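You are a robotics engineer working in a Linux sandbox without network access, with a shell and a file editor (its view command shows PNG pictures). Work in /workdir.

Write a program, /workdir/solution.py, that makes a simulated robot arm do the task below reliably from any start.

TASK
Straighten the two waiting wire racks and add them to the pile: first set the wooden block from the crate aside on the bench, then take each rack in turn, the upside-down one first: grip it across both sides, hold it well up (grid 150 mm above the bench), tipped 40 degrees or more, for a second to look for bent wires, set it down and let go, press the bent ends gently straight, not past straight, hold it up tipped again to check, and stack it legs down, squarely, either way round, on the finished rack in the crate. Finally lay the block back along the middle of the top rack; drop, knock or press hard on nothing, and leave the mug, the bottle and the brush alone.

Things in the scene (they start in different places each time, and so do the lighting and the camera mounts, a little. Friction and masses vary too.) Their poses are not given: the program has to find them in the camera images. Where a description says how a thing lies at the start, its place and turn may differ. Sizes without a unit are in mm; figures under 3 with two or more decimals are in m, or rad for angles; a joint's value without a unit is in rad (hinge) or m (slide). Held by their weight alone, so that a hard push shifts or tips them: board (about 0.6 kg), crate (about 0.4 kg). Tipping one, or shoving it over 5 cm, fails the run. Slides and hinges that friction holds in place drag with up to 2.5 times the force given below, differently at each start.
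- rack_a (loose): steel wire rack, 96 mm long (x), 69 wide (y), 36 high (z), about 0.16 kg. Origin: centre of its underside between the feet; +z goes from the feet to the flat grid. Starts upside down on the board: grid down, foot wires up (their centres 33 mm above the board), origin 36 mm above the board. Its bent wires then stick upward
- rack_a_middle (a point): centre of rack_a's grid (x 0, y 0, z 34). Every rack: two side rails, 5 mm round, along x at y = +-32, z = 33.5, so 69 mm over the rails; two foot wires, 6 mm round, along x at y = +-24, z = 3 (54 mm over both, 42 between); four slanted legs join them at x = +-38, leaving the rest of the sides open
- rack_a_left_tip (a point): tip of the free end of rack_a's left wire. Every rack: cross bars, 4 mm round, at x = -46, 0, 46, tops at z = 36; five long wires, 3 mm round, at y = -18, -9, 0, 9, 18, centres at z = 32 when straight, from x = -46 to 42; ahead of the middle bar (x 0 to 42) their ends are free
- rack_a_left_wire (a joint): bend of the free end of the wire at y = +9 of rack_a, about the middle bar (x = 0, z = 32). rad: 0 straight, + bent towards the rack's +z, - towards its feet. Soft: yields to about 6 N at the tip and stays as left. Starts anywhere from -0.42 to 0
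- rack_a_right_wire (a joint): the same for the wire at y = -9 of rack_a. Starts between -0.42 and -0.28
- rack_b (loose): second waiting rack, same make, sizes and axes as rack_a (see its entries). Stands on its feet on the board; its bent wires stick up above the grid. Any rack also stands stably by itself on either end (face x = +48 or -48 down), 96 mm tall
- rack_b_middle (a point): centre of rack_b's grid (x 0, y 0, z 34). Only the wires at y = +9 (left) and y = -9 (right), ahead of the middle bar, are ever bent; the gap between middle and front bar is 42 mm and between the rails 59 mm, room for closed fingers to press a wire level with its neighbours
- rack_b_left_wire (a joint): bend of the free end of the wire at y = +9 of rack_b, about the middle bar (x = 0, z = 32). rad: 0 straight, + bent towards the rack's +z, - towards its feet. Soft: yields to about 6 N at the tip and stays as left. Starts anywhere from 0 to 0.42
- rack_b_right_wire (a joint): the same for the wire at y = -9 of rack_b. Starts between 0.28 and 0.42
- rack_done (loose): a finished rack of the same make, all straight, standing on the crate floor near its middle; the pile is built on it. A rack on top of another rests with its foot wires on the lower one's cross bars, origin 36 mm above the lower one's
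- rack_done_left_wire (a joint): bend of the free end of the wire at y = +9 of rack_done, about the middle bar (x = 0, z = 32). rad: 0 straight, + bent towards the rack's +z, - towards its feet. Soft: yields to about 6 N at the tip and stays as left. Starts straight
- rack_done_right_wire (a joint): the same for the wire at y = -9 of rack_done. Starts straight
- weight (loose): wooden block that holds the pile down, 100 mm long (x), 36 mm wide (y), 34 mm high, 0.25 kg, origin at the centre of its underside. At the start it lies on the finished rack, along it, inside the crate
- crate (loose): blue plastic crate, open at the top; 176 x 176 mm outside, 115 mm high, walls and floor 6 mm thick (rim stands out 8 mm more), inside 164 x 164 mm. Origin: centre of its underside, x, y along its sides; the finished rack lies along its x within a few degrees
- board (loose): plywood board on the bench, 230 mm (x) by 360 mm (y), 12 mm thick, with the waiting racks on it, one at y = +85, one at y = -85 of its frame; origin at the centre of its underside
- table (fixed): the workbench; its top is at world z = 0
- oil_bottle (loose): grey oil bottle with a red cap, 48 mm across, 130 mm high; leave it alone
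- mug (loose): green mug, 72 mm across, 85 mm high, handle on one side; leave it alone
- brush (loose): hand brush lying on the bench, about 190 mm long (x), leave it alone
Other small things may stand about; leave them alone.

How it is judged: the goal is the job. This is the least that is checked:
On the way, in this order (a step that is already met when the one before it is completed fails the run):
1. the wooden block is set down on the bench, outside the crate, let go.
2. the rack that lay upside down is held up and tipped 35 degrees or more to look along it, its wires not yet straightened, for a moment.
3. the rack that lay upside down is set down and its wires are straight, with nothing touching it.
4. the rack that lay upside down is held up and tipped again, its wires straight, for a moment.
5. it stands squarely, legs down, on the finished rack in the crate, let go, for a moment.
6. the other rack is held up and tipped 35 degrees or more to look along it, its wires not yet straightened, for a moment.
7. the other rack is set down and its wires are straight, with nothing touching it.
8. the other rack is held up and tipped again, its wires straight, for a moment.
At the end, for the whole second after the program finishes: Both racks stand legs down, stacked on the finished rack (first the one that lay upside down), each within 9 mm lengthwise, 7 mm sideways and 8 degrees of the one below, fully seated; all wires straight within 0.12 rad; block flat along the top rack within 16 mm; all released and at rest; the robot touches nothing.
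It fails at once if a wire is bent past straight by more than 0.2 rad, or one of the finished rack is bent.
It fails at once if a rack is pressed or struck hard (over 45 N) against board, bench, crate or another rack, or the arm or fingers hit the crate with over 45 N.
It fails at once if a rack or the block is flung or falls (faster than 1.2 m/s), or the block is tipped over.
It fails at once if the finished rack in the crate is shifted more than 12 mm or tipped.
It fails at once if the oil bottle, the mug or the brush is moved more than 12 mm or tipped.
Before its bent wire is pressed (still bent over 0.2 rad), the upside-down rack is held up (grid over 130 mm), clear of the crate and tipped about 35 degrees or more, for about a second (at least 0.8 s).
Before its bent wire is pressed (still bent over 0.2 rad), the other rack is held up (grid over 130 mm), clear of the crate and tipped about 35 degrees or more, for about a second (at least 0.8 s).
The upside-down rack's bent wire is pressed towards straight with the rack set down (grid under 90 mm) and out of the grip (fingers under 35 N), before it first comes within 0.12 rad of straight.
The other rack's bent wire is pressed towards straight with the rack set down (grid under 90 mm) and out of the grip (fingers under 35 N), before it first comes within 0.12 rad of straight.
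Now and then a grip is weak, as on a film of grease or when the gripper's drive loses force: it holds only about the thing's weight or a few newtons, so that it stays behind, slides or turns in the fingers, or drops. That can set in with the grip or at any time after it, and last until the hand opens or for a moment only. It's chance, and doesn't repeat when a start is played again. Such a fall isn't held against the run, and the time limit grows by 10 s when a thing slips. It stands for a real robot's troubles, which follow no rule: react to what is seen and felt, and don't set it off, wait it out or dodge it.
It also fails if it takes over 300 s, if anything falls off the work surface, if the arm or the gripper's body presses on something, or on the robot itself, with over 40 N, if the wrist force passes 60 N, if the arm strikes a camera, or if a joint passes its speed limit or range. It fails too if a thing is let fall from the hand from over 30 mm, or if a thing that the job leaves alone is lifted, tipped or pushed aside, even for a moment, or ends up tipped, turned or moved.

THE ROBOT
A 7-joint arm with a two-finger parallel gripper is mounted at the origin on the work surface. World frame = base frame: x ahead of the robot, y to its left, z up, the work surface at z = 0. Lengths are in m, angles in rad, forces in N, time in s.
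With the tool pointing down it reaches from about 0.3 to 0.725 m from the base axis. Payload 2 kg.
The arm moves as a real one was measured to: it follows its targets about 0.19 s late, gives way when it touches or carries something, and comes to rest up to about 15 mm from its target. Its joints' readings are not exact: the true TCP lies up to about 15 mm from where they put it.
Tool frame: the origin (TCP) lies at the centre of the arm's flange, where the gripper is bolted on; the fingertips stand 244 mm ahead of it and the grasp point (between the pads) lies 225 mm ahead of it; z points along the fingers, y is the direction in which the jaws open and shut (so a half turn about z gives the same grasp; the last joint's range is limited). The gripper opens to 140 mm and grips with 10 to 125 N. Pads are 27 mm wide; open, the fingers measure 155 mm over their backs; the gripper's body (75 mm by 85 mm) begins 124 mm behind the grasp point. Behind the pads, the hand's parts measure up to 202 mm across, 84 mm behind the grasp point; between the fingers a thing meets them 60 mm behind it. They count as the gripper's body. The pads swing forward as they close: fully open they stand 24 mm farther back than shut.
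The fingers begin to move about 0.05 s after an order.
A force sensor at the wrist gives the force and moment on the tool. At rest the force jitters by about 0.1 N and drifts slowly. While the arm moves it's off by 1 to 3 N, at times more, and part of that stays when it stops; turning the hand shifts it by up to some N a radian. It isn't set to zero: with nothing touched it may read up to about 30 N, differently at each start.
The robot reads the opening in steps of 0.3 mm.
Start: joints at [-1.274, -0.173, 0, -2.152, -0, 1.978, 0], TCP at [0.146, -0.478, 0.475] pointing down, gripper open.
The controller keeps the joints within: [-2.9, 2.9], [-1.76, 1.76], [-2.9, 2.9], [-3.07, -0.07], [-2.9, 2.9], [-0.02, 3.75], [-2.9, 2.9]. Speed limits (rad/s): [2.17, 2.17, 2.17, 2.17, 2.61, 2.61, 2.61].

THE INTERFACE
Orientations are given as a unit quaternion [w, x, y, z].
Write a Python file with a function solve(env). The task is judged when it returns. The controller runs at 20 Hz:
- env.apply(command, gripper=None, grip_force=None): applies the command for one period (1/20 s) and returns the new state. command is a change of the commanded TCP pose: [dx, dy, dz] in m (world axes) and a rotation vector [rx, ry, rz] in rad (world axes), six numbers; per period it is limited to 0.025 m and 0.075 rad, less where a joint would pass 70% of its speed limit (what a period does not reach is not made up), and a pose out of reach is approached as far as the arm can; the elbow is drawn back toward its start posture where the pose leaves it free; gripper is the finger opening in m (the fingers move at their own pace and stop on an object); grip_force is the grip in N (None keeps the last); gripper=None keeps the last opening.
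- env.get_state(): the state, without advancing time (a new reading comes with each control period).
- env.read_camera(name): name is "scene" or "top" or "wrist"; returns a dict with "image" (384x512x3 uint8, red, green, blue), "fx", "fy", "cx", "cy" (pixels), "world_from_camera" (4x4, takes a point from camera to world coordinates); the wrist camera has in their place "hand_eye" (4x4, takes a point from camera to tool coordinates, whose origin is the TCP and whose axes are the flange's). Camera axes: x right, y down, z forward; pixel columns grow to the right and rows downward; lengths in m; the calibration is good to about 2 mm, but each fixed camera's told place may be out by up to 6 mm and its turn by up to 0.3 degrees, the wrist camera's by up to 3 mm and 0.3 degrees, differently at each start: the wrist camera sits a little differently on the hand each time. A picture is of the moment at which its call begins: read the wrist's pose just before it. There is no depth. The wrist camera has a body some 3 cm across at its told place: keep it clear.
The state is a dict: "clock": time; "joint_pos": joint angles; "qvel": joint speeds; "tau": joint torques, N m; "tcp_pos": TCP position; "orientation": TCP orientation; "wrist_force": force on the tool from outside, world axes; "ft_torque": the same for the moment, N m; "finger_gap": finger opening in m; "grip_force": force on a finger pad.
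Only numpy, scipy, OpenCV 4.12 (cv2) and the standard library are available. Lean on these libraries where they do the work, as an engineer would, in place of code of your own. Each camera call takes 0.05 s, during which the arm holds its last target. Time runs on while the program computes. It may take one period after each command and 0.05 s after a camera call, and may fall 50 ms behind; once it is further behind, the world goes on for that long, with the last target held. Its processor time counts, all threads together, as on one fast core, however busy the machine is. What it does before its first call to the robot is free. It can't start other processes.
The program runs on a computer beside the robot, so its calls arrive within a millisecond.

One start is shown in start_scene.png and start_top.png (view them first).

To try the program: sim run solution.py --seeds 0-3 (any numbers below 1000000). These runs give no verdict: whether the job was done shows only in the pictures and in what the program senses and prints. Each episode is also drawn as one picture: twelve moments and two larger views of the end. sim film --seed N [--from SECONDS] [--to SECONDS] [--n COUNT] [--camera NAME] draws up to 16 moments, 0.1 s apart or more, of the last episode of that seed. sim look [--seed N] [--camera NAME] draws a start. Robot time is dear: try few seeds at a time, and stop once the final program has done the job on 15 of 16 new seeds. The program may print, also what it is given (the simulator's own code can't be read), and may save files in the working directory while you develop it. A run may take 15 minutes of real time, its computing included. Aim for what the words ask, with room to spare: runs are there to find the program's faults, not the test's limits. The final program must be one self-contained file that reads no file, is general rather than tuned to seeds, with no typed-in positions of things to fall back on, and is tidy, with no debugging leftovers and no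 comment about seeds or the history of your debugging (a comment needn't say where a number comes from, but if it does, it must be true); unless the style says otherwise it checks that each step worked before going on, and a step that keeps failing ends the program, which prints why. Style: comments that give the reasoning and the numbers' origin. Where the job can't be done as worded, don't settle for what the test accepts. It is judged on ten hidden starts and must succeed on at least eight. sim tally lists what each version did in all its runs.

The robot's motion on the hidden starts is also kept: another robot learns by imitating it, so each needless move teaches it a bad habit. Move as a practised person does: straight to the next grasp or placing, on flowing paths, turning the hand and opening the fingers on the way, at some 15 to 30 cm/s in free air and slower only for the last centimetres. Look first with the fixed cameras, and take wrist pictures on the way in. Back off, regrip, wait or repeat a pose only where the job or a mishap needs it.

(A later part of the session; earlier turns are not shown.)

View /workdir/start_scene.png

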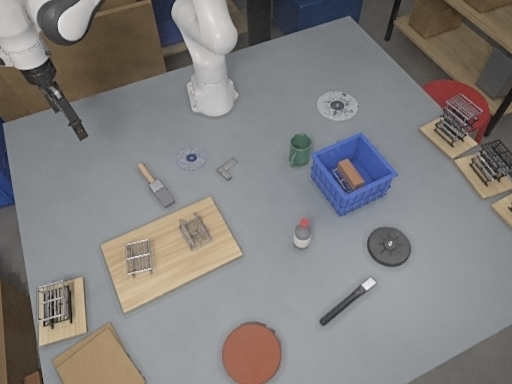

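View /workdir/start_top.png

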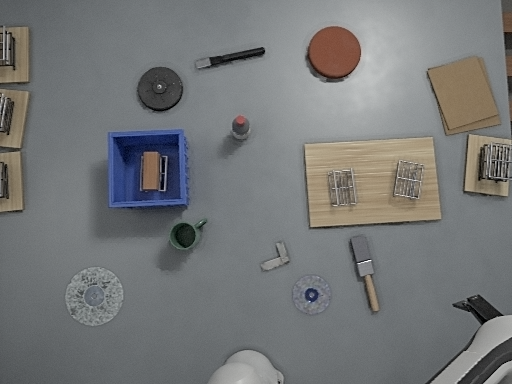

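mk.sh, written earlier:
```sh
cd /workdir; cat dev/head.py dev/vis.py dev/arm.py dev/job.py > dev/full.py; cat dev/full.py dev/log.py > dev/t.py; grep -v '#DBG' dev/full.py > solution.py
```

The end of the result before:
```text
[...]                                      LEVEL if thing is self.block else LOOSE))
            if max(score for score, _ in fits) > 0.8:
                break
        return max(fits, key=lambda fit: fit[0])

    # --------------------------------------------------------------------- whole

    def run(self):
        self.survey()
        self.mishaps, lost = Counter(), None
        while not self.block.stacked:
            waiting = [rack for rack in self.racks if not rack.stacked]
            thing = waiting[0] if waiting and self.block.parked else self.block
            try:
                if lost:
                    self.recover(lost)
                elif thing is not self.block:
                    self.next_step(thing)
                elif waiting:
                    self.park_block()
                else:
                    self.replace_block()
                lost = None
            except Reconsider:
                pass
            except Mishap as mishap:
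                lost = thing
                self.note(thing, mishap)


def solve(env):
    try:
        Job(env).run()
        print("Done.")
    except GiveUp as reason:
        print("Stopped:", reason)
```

```bash
cd /workdir && cat dev/sigs.py dev/notes.py; ls data; python3 - <<'E'
import pickle,numpy as np
for tag in ['s0b','s1b','s1c','s2c','s3c']:
    steps,pics,notes=pickle.load(open(f'data/run_{tag}.pkl','rb'))
    print(tag)
    run=[]
    held=False
    for s in steps:
        c,g,f,st=s[:4]
        gap=st['finger_gap'];gf=st['grip_force']
        if g is not None and gap-g>0.015 and gap>0.02 and f==40: run.append((st['clock'],gap*1e3,gf))
        elif run:
            r=np.array(run)
            if r[:,2].max()>20 and len(r)>8:
                k=np.argmax(r[:,2]>30)
                q=r[k+2:]
                print('  t %.1f-%.1f gap %.1f..%.1f f min %.0f med %.0f max %.0f nlow %d'%(r[0,0],r[-1,0],q[:,1].min(),q[:,1].max(),q[:,2].min(),np.median(q[:,2]),q[:,2].max(),(q[:,2]<28).sum()), np.round(r[k:k+12,2]).astype(int))
            run=[]
E
```

```text
import sys,pickle,numpy as np
for spec in sys.argv[1:]:
    tag,a,b=spec.split(':');S=pickle.load(open('data/run_%s.pkl'%tag,'rb'))[0];print(spec)
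    S=[s[3] for s in S if float(a)<=s[3]['clock']<=float(b)]
    for k,f in (('t',lambda s:s['clock']),('z',lambda s:s['tcp_pos'][2]*1e3),('gap',lambda s:s['finger_gap']*1e3),('grip',lambda s:s['grip_force']),('Fz',lambda s:s['wrist_force'][2]-S[0]['wrist_force'][2])): print('%5s'%k,' '.join('%6.2f'%f(s) for s in S))
import sys,pickle
from a3 import ov,tcp
from full import *
S,P,N=pickle.load(open('data/run_%s.pkl'%sys.argv[1],'rb'))
t0,t1=(float(sys.argv[2]),float(sys.argv[3])) if len(sys.argv)>2 else (0,999)
draw=len(sys.argv)<5
out=[]
for i,name,cam,pose,score in N:
    n,s,r=P[i]
    if not t0<=s['clock']<=t1 or n!='wrist': continue
    v=View(r,cam); im=ov(v,[(BLOCK if 'block' in name else RACK,pose)] if draw else [])[120:720,170:730].copy()
    cv2.putText(im,'%.1f %s %.2f'%(s['clock'],name[:14],score),(5,30),0,1,(0,255,255),2); out.append(im)
k=4 if len(out)<=12 else 6 if len(out)<=30 else 8
while len(out)%k: out.append(out[0]*0)
im=np.vstack([np.hstack(out[i:i+k]) for i in range(0,len(out),k)])
cv2.imwrite('z.png',cv2.resize(im,None,fx=2000/im.shape[1],fy=2000/im.shape[1],interpolation=cv2.INTER_AREA))
first.pkl
run_2074.pkl
run_545.pkl
run_6600.pkl
run_7282.pkl
run_s0b.pkl
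run_s1b.pkl
run_s1c.pkl
run_s2c.pkl
run_s3c.pkl
start_0_1144.pkl
start_1_1145.pkl
s0b
  t 5.7-10.1 gap 34.1..35.1 f min 21 med 47 max 48 nlow 2 [41 41 41 41 41 35 23 21 47 47 47 47]
  t 14.3-21.0 gap 51.8..51.8 f min 40 med 40 max 40 nlow 0 [40 40 40 40 40 40 40 40 40 40 40 40]
  t 31.2-36.6 gap 51.8..51.8 f min 41 med 41 max 41 nlow 0 [41 41 41 41 41 41 41 41 41 41 41 41]
  t 40.4-46.3 gap 66.7..66.7 f min 42 med 42 max 43 nlow 0 [42 42 42 42 42 42 42 42 42 42 42 42]
  t 51.4-56.9 gap 66.7..66.7 f min 41 med 41 max 42 nlow 0 [41 41 41 41 41 41 41 41 41 41 41 41]
  t 66.2-71.5 gap 66.7..66.7 f min 41 med 41 max 41 nlow 0 [41 41 41 41 41 41 41 41 41 41 41 41]
  t 77.7-85.1 gap 66.7..66.7 f min 41 med 41 max 41 nlow 0 [41 41 41 41 41 41 41 41 41 41 41 41]
  t 89.2-93.0 gap 34.8..34.8 f min 41 med 41 max 41 nlow 0 [41 41 41 41 41 41 41 41 41 41 41 41]
s1b
  t 5.9-10.1 gap 34.8..34.8 f min 40 med 40 max 42 nlow 0 [42 41 41 42 41 40 40 40 40 40 40 40]
  t 14.1-20.6 gap 51.8..51.8 f min 40 med 40 max 41 nlow 0 [40 40 40 40 40 40 40 40 40 40 40 40]
  t 30.4-36.0 gap 51.8..51.8 f min 41 med 41 max 41 nlow 0 [41 41 41 41 41 41 41 41 41 41 41 41]
  t 64.5-69.5 gap 51.8..51.8 f min 41 med 41 max 42 nlow 0 [41 41 41 41 41 41 41 41 41 41 41 41]
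  t 73.1-78.5 gap 66.7..66.7 f min 42 med 42 max 42 nlow 0 [42 42 42 42 42 42 42 42 42 42 42 42]
  t 84.2-89.5 gap 66.7..66.7 f min 41 med 41 max 42 nlow 0 [41 41 41 41 41 41 41 41 41 41 41 41]
  t 98.5-103.8 gap 66.7..66.7 f min 41 med 41 max 41 nlow 0 [41 41 41 41 41 41 41 41 41 41 41 41]
  t 113.8-119.1 gap 66.7..66.7 f min 41 med 41 max 41 nlow 0 [41 41 41 41 41 41 41 41 41 41 41 41]
  t 128.8-134.2 gap 66.7..66.7 f min 41 med 41 max 41 nlow 0 [41 41 41 41 41 41 41 41 41 41 41 41]
  t 143.9-149.2 gap 66.7..66.7 f min 41 med 41 max 41 nlow 0 [41 41 41 41 41 41 41 41 41 41 41 41]
  t 159.1-166.8 gap 66.7..66.7 f min 41 med 41 max 41 nlow 0 [41 41 41 41 41 41 41 41 41 41 41 41]
  t 170.6-174.2 gap 34.8..34.8 f min 41 med 41 max 41 nlow 0 [41 41 41 41 41 41 41 41 41 41 41 41]
s1c
  t 5.8-9.8 gap 34.8..34.8 f min 41 med 41 max 41 nlow 0 [41 41 41 41 41 41 41 41 41 41 41 41]
  t 13.4-19.9 gap 51.8..51.8 f min 40 med 40 max 41 nlow 0 [40 40 40 40 40 40 40 40 40 40 40 40]
  t 29.3-34.8 gap 51.8..51.8 f min 41 med 41 max 42 nlow 0 [41 41 41 41 41 41 41 41 41 41 41 41]
  t 39.0-44.3 gap 66.4..66.4 f min 43 med 43 max 43 nlow 0 [43 43 43 43 43 43 43 43 43 43 43 43]
  t 49.6-55.0 gap 66.7..66.7 f min 41 med 41 max 42 nlow 0 [41 41 41 41 41 41 41 41 41 41 41 41]
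  t 64.3-72.1 gap 66.4..66.7 f min 41 med 41 max 41 nlow 0 [41 41 41 41 41 41 41 41 41 41 41 41]
  t 75.7-79.2 gap 34.4..34.4 f min 41 med 41 max 41 nlow 0 [41 41 41 41 41 41 41 41 41 41 41 41]
  t 82.9-87.4 gap 35.4..35.4 f min 38 med 38 max 38 nlow 0 [38 38 38 38 38 38 38 38 38 38 38 38]
  t 89.7-93.2 gap 34.8..34.8 f min 41 med 41 max 41 nlow 0 [41 41 41 41 41 41 41 41 41 41 41 41]
s2c
  t 5.4-9.6 gap 34.8..34.8 f min 40 med 40 max 41 nlow 0 [41 41 41 41 41 40 40 40 40 40 40 40]
  t 13.1-19.6 gap 51.8..51.8 f min 40 med 40 max 41 nlow 0 [40 40 40 40 40 40 40 40 40 40 40 40]
  t 33.1-38.7 gap 51.8..51.8 f min 41 med 41 max 42 nlow 0 [41 41 41 41 41 41 41 41 41 41 41 41]
  t 42.2-47.1 gap 66.4..66.4 f min 43 med 43 max 43 nlow 0 [43 43 43 43 43 43 43 43 43 43 43 43]
  t 52.2-57.5 gap 66.7..66.7 f min 41 med 41 max 41 nlow 0 [41 41 41 41 41 41 41 41 41 41 41 41]
  t 67.1-67.6 gap 66.7..68.3 f min 2 med 10 max 41 nlow 7 [41 41 41 41 16 11 10 10  9  8  2]
  t 72.5-80.1 gap 66.7..66.7 f min 41 med 41 max 41 nlow 0 [41 41 41 41 41 41 41 41 41 41 41 41]
  t 83.7-87.4 gap 34.4..34.8 f min 40 med 40 max 41 nlow 0 [40 40 40 40 40 40 40 40 40 40 40 40]
s3c
  t 5.5-9.8 gap 34.1..34.1 f min 40 med 40 max 41 nlow 0 [40 40 40 40 40 40 40 40 40 40 40 40]
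  t 13.8-20.6 gap 51.8..51.8 f min 40 med 40 max 40 nlow 0 [40 40 40 40 40 40 40 40 40 40 40 40]
  t 30.2-36.4 gap 51.5..51.5 f min 41 med 41 max 42 nlow 0 [42 42 42 42 42 42 42 42 42 41 41 41]
  t 39.4-45.5 gap 66.7..66.7 f min 43 med 43 max 43 nlow 0 [43 43 43 43 43 43 43 43 43 43 43 43]
  t 50.5-56.1 gap 66.7..66.7 f min 41 med 41 max 42 nlow 0 [41 41 41 41 41 41 41 41 41 41 41 41]
  t 65.8-73.5 gap 66.4..66.4 f min 41 med 41 max 41 nlow 0 [41 41 41 41 41 41 41 41 41 41 41 41]
  t 77.6-82.0 gap 34.4..34.4 f min 41 med 41 max 42 nlow 0 [41 41 41 41 41 41 41 41 41 41 41 41]
  t 85.5-88.5 gap 34.8..34.8 f min 40 med 40 max 40 nlow 0 [40 40 40 40 40 40 40 40 40 40 40 40]
  t 92.2-97.0 gap 33.8..35.7 f min 10 med 46 max 48 nlow 6 [40 40 40 40 16 12 12 11 11 10 46 46]
  t 99.2-106.5 gap 34.4..34.4 f min 41 med 41 max 42 nlow 0 [41 41 41 41 41 41 41 41 41 41 41 41]
  t 108.5-115.6 gap 34.4..34.8 f min 41 med 41 max 42 nlow 0 [41 41 41 41 41 41 41 41 41 41 41 41]
  t 117.5-124.8 gap 34.4..34.4 f min 41 med 41 max 43 nlow 0 [41 41 41 41 41 41 41 41 41 41 41 41]
```

```bash
cd /workdir && sh dev/mk.sh && python3 dev/notes.py s3c 43 47 && cp z.png z1.png && python3 dev/notes.py s3c 70 75 && python3 -c "
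import cv2,numpy as np
cv2.imwrite('z.png',np.vstack([cv2.imread('z1.png'),cv2.imread('z.png')]))"; cat dev/a3.py | head -20
```

View /workdir/z.png

```text
import pickle
from vis import *
np.set_printoptions(precision=2,suppress=True,linewidth=170)
def tcp(s):
    T=np.eye(4);T[:3,:3]=Rotation.from_quat(s['orientation'],scalar_first=True).as_matrix();T[:3,3]=s['tcp_pos'];return T
def ov(v,items,img=None):
    im=cv2.resize((v.rgb if img is None else np.dstack([img*255]*3)).astype(np.uint8)[:,:,::-1],None,fx=2,fy=2,interpolation=cv2.INTER_CUBIC)
    for sh,p in items:
        for s in sh.solids:
            cv2.polylines(im,[cv2.convexHull(((v.project(apply(p,s))[0]*2+.5)*16).astype(np.int32))],True,(0,255,0),1,cv2.LINE_AA,4)
        if len(sh.radii):
            e=((v.project(apply(p,sh.ends))[0]*2+.5)*16).astype(np.int32).reshape(-1,2,2); cv2.polylines(im,list(e),False,(0,0,255),1,cv2.LINE_AA,4)
    return im
def show(p): return '%s %s'%(p[:3,3]*1e3,Rotation.from_matrix(p[:3,:3]).as_euler('ZYX',degrees=True))
if __name__=='__main__':
    S,P,_=pickle.load(open('data/run_7282.pkl','rb'))
    W=[(s,r) for n,s,r in P if n=='wrist']
    out=[]
    for i in (1,2,3,4,8,9):
        s,r=W[i];v=View(r,tcp(s)@r['hand_eye']);t=time.time();v.hide(hand_shape(s['finger_gap']),tcp(s));t1=time.time();E=v.steel();print('t',t1-t,time.time()-t1);it=[(hand_shape(s['finger_gap']),tcp(s))]
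```

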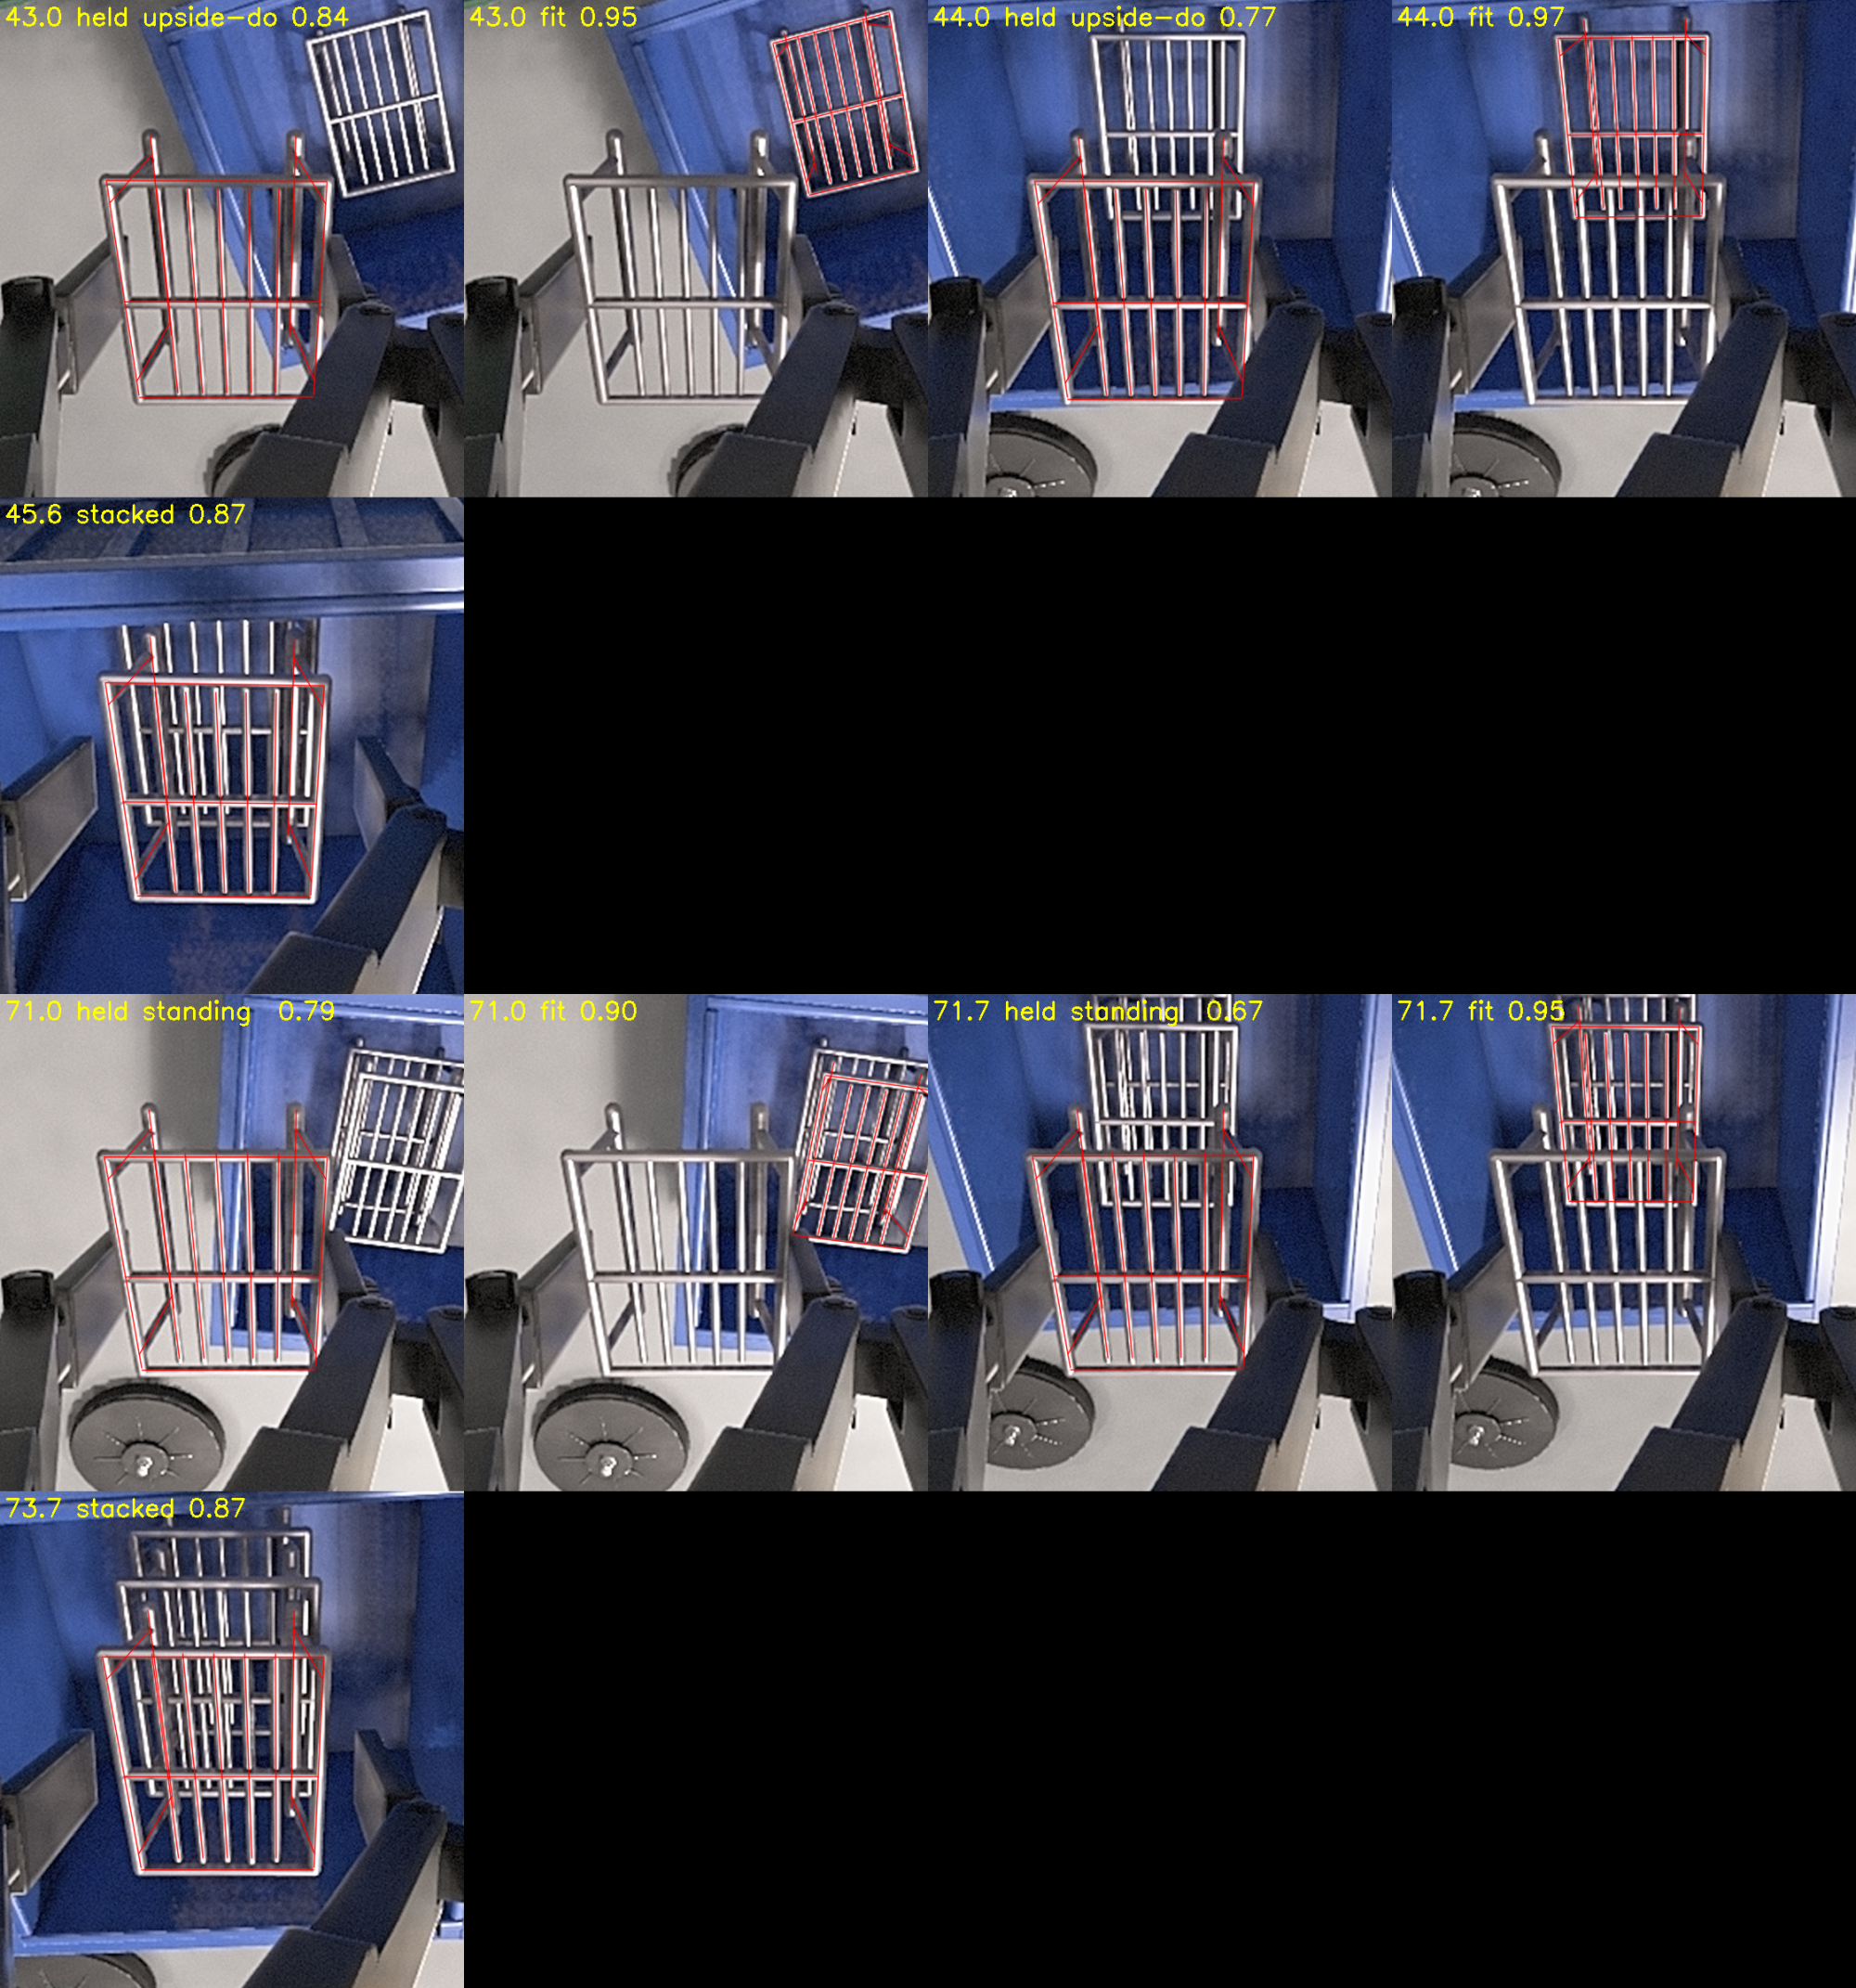

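```bash
cd /workdir && python3 - <<'E'
import pickle,numpy as np
np.set_printoptions(precision=1,suppress=True,linewidth=220)
for tag,a,b in [('s3c',44.0,45.6),('s3c',71.9,73.6),('s2c',45.6,47.2),('s2c',78.6,80.2)]:
    S=pickle.load(open(f'data/run_{tag}.pkl','rb'))[0]
    S=[s for s in S if a<=s[3]['clock']<=b and len(s)>4]
    p=np.array(S[-1][3]['tcp_pos'][:2]);r=p/np.linalg.norm(p);t=np.array([-r[1],r[0]])
    print(tag,a)
    print(' z   ',np.array([s[3]['tcp_pos'][2]*1e3 for s in S]))
    print(' erad',np.array([s[4][:2]@r*1e3 for s in S]))
    print(' etan',np.array([s[4][:2]@t*1e3 for s in S]))
    print(' ez  ',np.array([s[4][2]*1e3 for s in S]))
    print(' Fz  ',np.array([s[3]['wrist_force'][2]-S[0][3]['wrist_force'][2] for s in S]))
    print(' gap ',np.array([s[3]['finger_gap']*1e3 for s in S]))
E
```

```text
s3c 44.0
 z    [347.  340.6 335.5 331.4 328.4 326.3 324.7 322.9 320.7 317.9 314.5 310.9 307.2 303.6 300.5 298.1 296.4 295.1 293.9 292.6 291.2 289.8 288.3 286.8 286.4 286.2 285.9 285.7 285.6 285.8 285.8 285.7]
 erad [-1.2 -1.3 -1.6 -1.8 -1.8 -1.4 -0.8 -0.1  0.6  0.8  0.7  0.4 -0.1 -0.5 -0.8 -0.9 -0.8 -0.3  0.2  0.7  0.8  0.6  0.2 -0.  -1.  -1.7 -2.1 -2.3 -2.3 -2.4 -2.3 -2.2]
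 etan [ 2.7  2.3  1.9  1.4  0.8  0.3 -0.3 -0.8 -1.3 -1.6 -1.7 -1.4 -0.8 -0.2  0.4  1.   1.3  1.4  1.2  0.7  0.2 -0.2 -0.5 -0.6 -0.5 -0.2  0.   0.1  0.1 -0.  -0.2 -0.5]
 ez   [-1.4 -1.6 -1.8 -1.7 -1.1 -0.2  0.8  1.8  2.3  2.4  1.9  1.2  0.3 -0.5 -1.  -1.2 -1.1 -0.6 -0.1  0.1  0.  -0.2 -0.3 -0.4 -1.7 -3.3  0.   0.1  0.2  0.   0.1  0.3]
 Fz   [0.  0.2 0.9 0.3 1.2 1.3 1.6 2.3 2.5 1.8 2.  2.  1.9 0.8 1.7 1.2 1.3 1.6 1.7 1.6 1.5 1.3 0.7 5.  5.2 4.6 6.  7.1 8.3 5.8 3.4 3.7]
 gap  [66.7 66.7 66.7 66.7 66.7 66.7 66.7 66.7 66.7 66.7 66.7 66.7 66.7 66.7 66.7 66.7 66.7 66.7 66.7 66.7 66.7 66.7 66.7 66.7 66.7 66.7 66.7 66.7 66.7 66.7 76.5 88.8]
s3c 71.9
 z    [371.7 368.1 365.5 364.  363.2 362.8 362.6 362.7 362.7 362.8 362.9 362.9 362.7 361.6 359.5 356.2 352.1 347.5 342.9 338.6 335.  332.4 330.7 329.5 328.5 327.3 326.2 325.  324.1 323.6 323.2 322.9 322.7 322.7 322.7]
 erad [-3.1 -2.9 -2.5 -1.6 -0.9 -0.5 -0.4 -0.5 -0.6 -0.6 -0.7 -0.6 -0.5 -0.2  0.4  0.9  0.9  0.5 -0.  -0.4 -0.7 -0.8 -0.6 -0.1  0.3  0.6  0.6  0.2 -0.5 -1.4 -2.2 -2.7 -2.9 -2.9 -3. ]
 etan [-0.7  0.3  0.8  1.   0.7 -0.  -0.9 -1.8 -2.4 -2.8 -2.8 -2.5 -1.8 -1.  -0.2  0.6  0.9  1.   0.9  0.8  0.8  0.7  0.7  0.5  0.3  0.1 -0.1 -0.3 -0.4 -0.3 -0.1  0.1  0.3  0.3  0.2]
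 ez   [-1.3 -1.1 -0.5  0.3  1.1  1.6  1.7  1.7  1.6  1.5  1.4  1.2  0.5 -0.3 -0.9 -1.3 -1.6 -1.7 -1.6 -1.3 -0.8 -0.2  0.5  1.2  1.5  1.5  1.1  0.7 -0.1 -1.4 -2.8  0.   0.1  0.2  0.1]
 Fz   [ 0.   0.8 -0.5  0.1  1.1  0.7  0.7  1.   1.2  1.3  2.1  1.7  2.   2.8  2.6  1.2  1.6  1.3  0.3  0.5  0.7  0.2  0.4  1.3  1.5  0.6  1.   1.6  3.   4.   3.7  4.5  5.8  6.2  5.7]
 gap  [66.4 66.4 66.4 66.4 66.4 66.4 66.4 66.4 66.4 66.4 66.4 66.4 66.4 66.4 66.4 66.4 66.4 66.4 66.4 66.4 66.4 66.4 66.4 66.4 66.4 66.4 66.4 66.4 66.4 66.4 66.4 66.4 66.4 66.4 66.4]
s2c 45.6
 z    [388.6 379.7 370.6 361.7 345.5 339.2 334.2 330.3 327.5 325.5 324.1 322.5 320.5 317.8 314.5 311.  307.5 304.3 301.7 299.8 298.4 297.4 296.3 295.  293.6 292.2 290.9 290.8 290.7 290.5 290.3 290.3]
 erad [-0.9 -1.3 -1.6 -1.9 -2.2 -2.  -2.1 -2.2 -2.2 -1.8 -1.2 -0.5  0.2  0.7  0.8  0.7  0.3 -0.2 -0.8 -1.2 -1.4 -1.2 -0.8 -0.4 -0.2 -0.2 -0.4 -1.2 -1.9 -2.3 -2.5 -2.5]
 etan [-2.  -0.9  0.4  1.5  2.4  2.1  1.7  1.1  0.5  0.  -0.3 -0.4 -0.5 -0.6 -0.7 -0.8 -0.6 -0.3  0.   0.4  0.7  0.9  1.   0.8  0.5  0.1 -0.2  0.1  0.3  0.5  0.6  0.5]
 ez   [ 2.8  2.3  1.7  1.1  0.1 -0.4 -1.  -1.1 -0.9 -0.4  0.3  1.   1.4  1.5  1.4  1.1  0.5 -0.1 -0.6 -0.9 -0.9 -0.6 -0.4 -0.3 -0.4 -0.4 -0.7 -2.2  0.   0.1  0.2  0.1]
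 Fz   [ 0.   0.8  1.3 -0.5 -0.2 -0.3 -0.5  0.2  0.   0.8  1.2  1.2  1.1  0.4  0.4  0.9  0.7  0.3 -0.8 -0.4 -0.2  0.4  0.9  1.   0.9  1.   6.5  4.8  4.6  4.4  5.4  4.1]
 gap  [66.4 66.4 66.4 66.4 66.4 66.4 66.4 66.4 66.4 66.4 66.4 66.4 66.4 66.4 66.4 66.4 66.4 66.4 66.4 66.4 66.4 66.4 66.4 66.4 66.4 66.4 66.4 66.4 66.4 66.4 66.4 66.4]
s2c 78.6
 z    [388.8 382.5 376.9 372.  367.9 364.9 362.6 360.4 358.  355.  351.6 347.9 344.1 340.4 337.2 334.6 332.7 331.3 330.3 329.2 327.9 326.4 325.  323.5 322.1 321.5 321.3 321.1 320.8 320.6 320.5 320.6 320.5]
 erad [-1.5 -2.3 -3.1 -3.4 -3.1 -2.5 -1.6 -0.5  0.5  1.1  1.2  1.   0.5 -0.1 -0.6 -1.1 -1.3 -1.3 -0.9 -0.4  0.1  0.4  0.4  0.3  0.  -0.7 -1.5 -1.9 -2.2 -2.3 -2.3 -2.4 -2.2]
 etan [-3.7 -2.7 -1.2  0.4  1.6  2.4  2.4  1.9  0.9 -0.2 -1.1 -1.8 -1.9 -1.7 -1.1 -0.4  0.4  0.9  1.3  1.5  1.2  0.7 -0.1 -0.7 -0.9 -0.6 -0.3  0.1  0.2  0.3  0.3  0.2 -0. ]
 ez   [-0.2 -1.1 -1.8 -1.9 -1.5 -0.5  0.7  1.9  2.7  3.   2.7  2.   1.   0.1 -0.8 -1.3 -1.5 -1.3 -0.9 -0.5 -0.4 -0.4 -0.4 -0.3 -0.5 -1.6 -3.2 -4.6  0.   0.1  0.1  0.   0.1]
 Fz   [ 0.   0.2  0.5  0.2  0.4  0.1  1.2  1.6  1.8  0.9  1.1  0.2  0.2  0.   1.1 -0.1  0.1 -0.1  0.3  1.1  0.9 -0.4  0.   1.1  2.8  3.2  2.6  3.6  4.8  4.8  5.2  4.3  2. ]
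 gap  [66.7 66.7 66.7 66.7 66.7 66.7 66.7 66.7 66.7 66.7 66.7 66.7 66.7 66.7 66.7 66.7 66.7 66.7 66.7 66.7 66.7 66.7 66.7 66.7 66.7 66.7 66.7 66.7 66.7 66.7 66.7 66.7 76.5]
```

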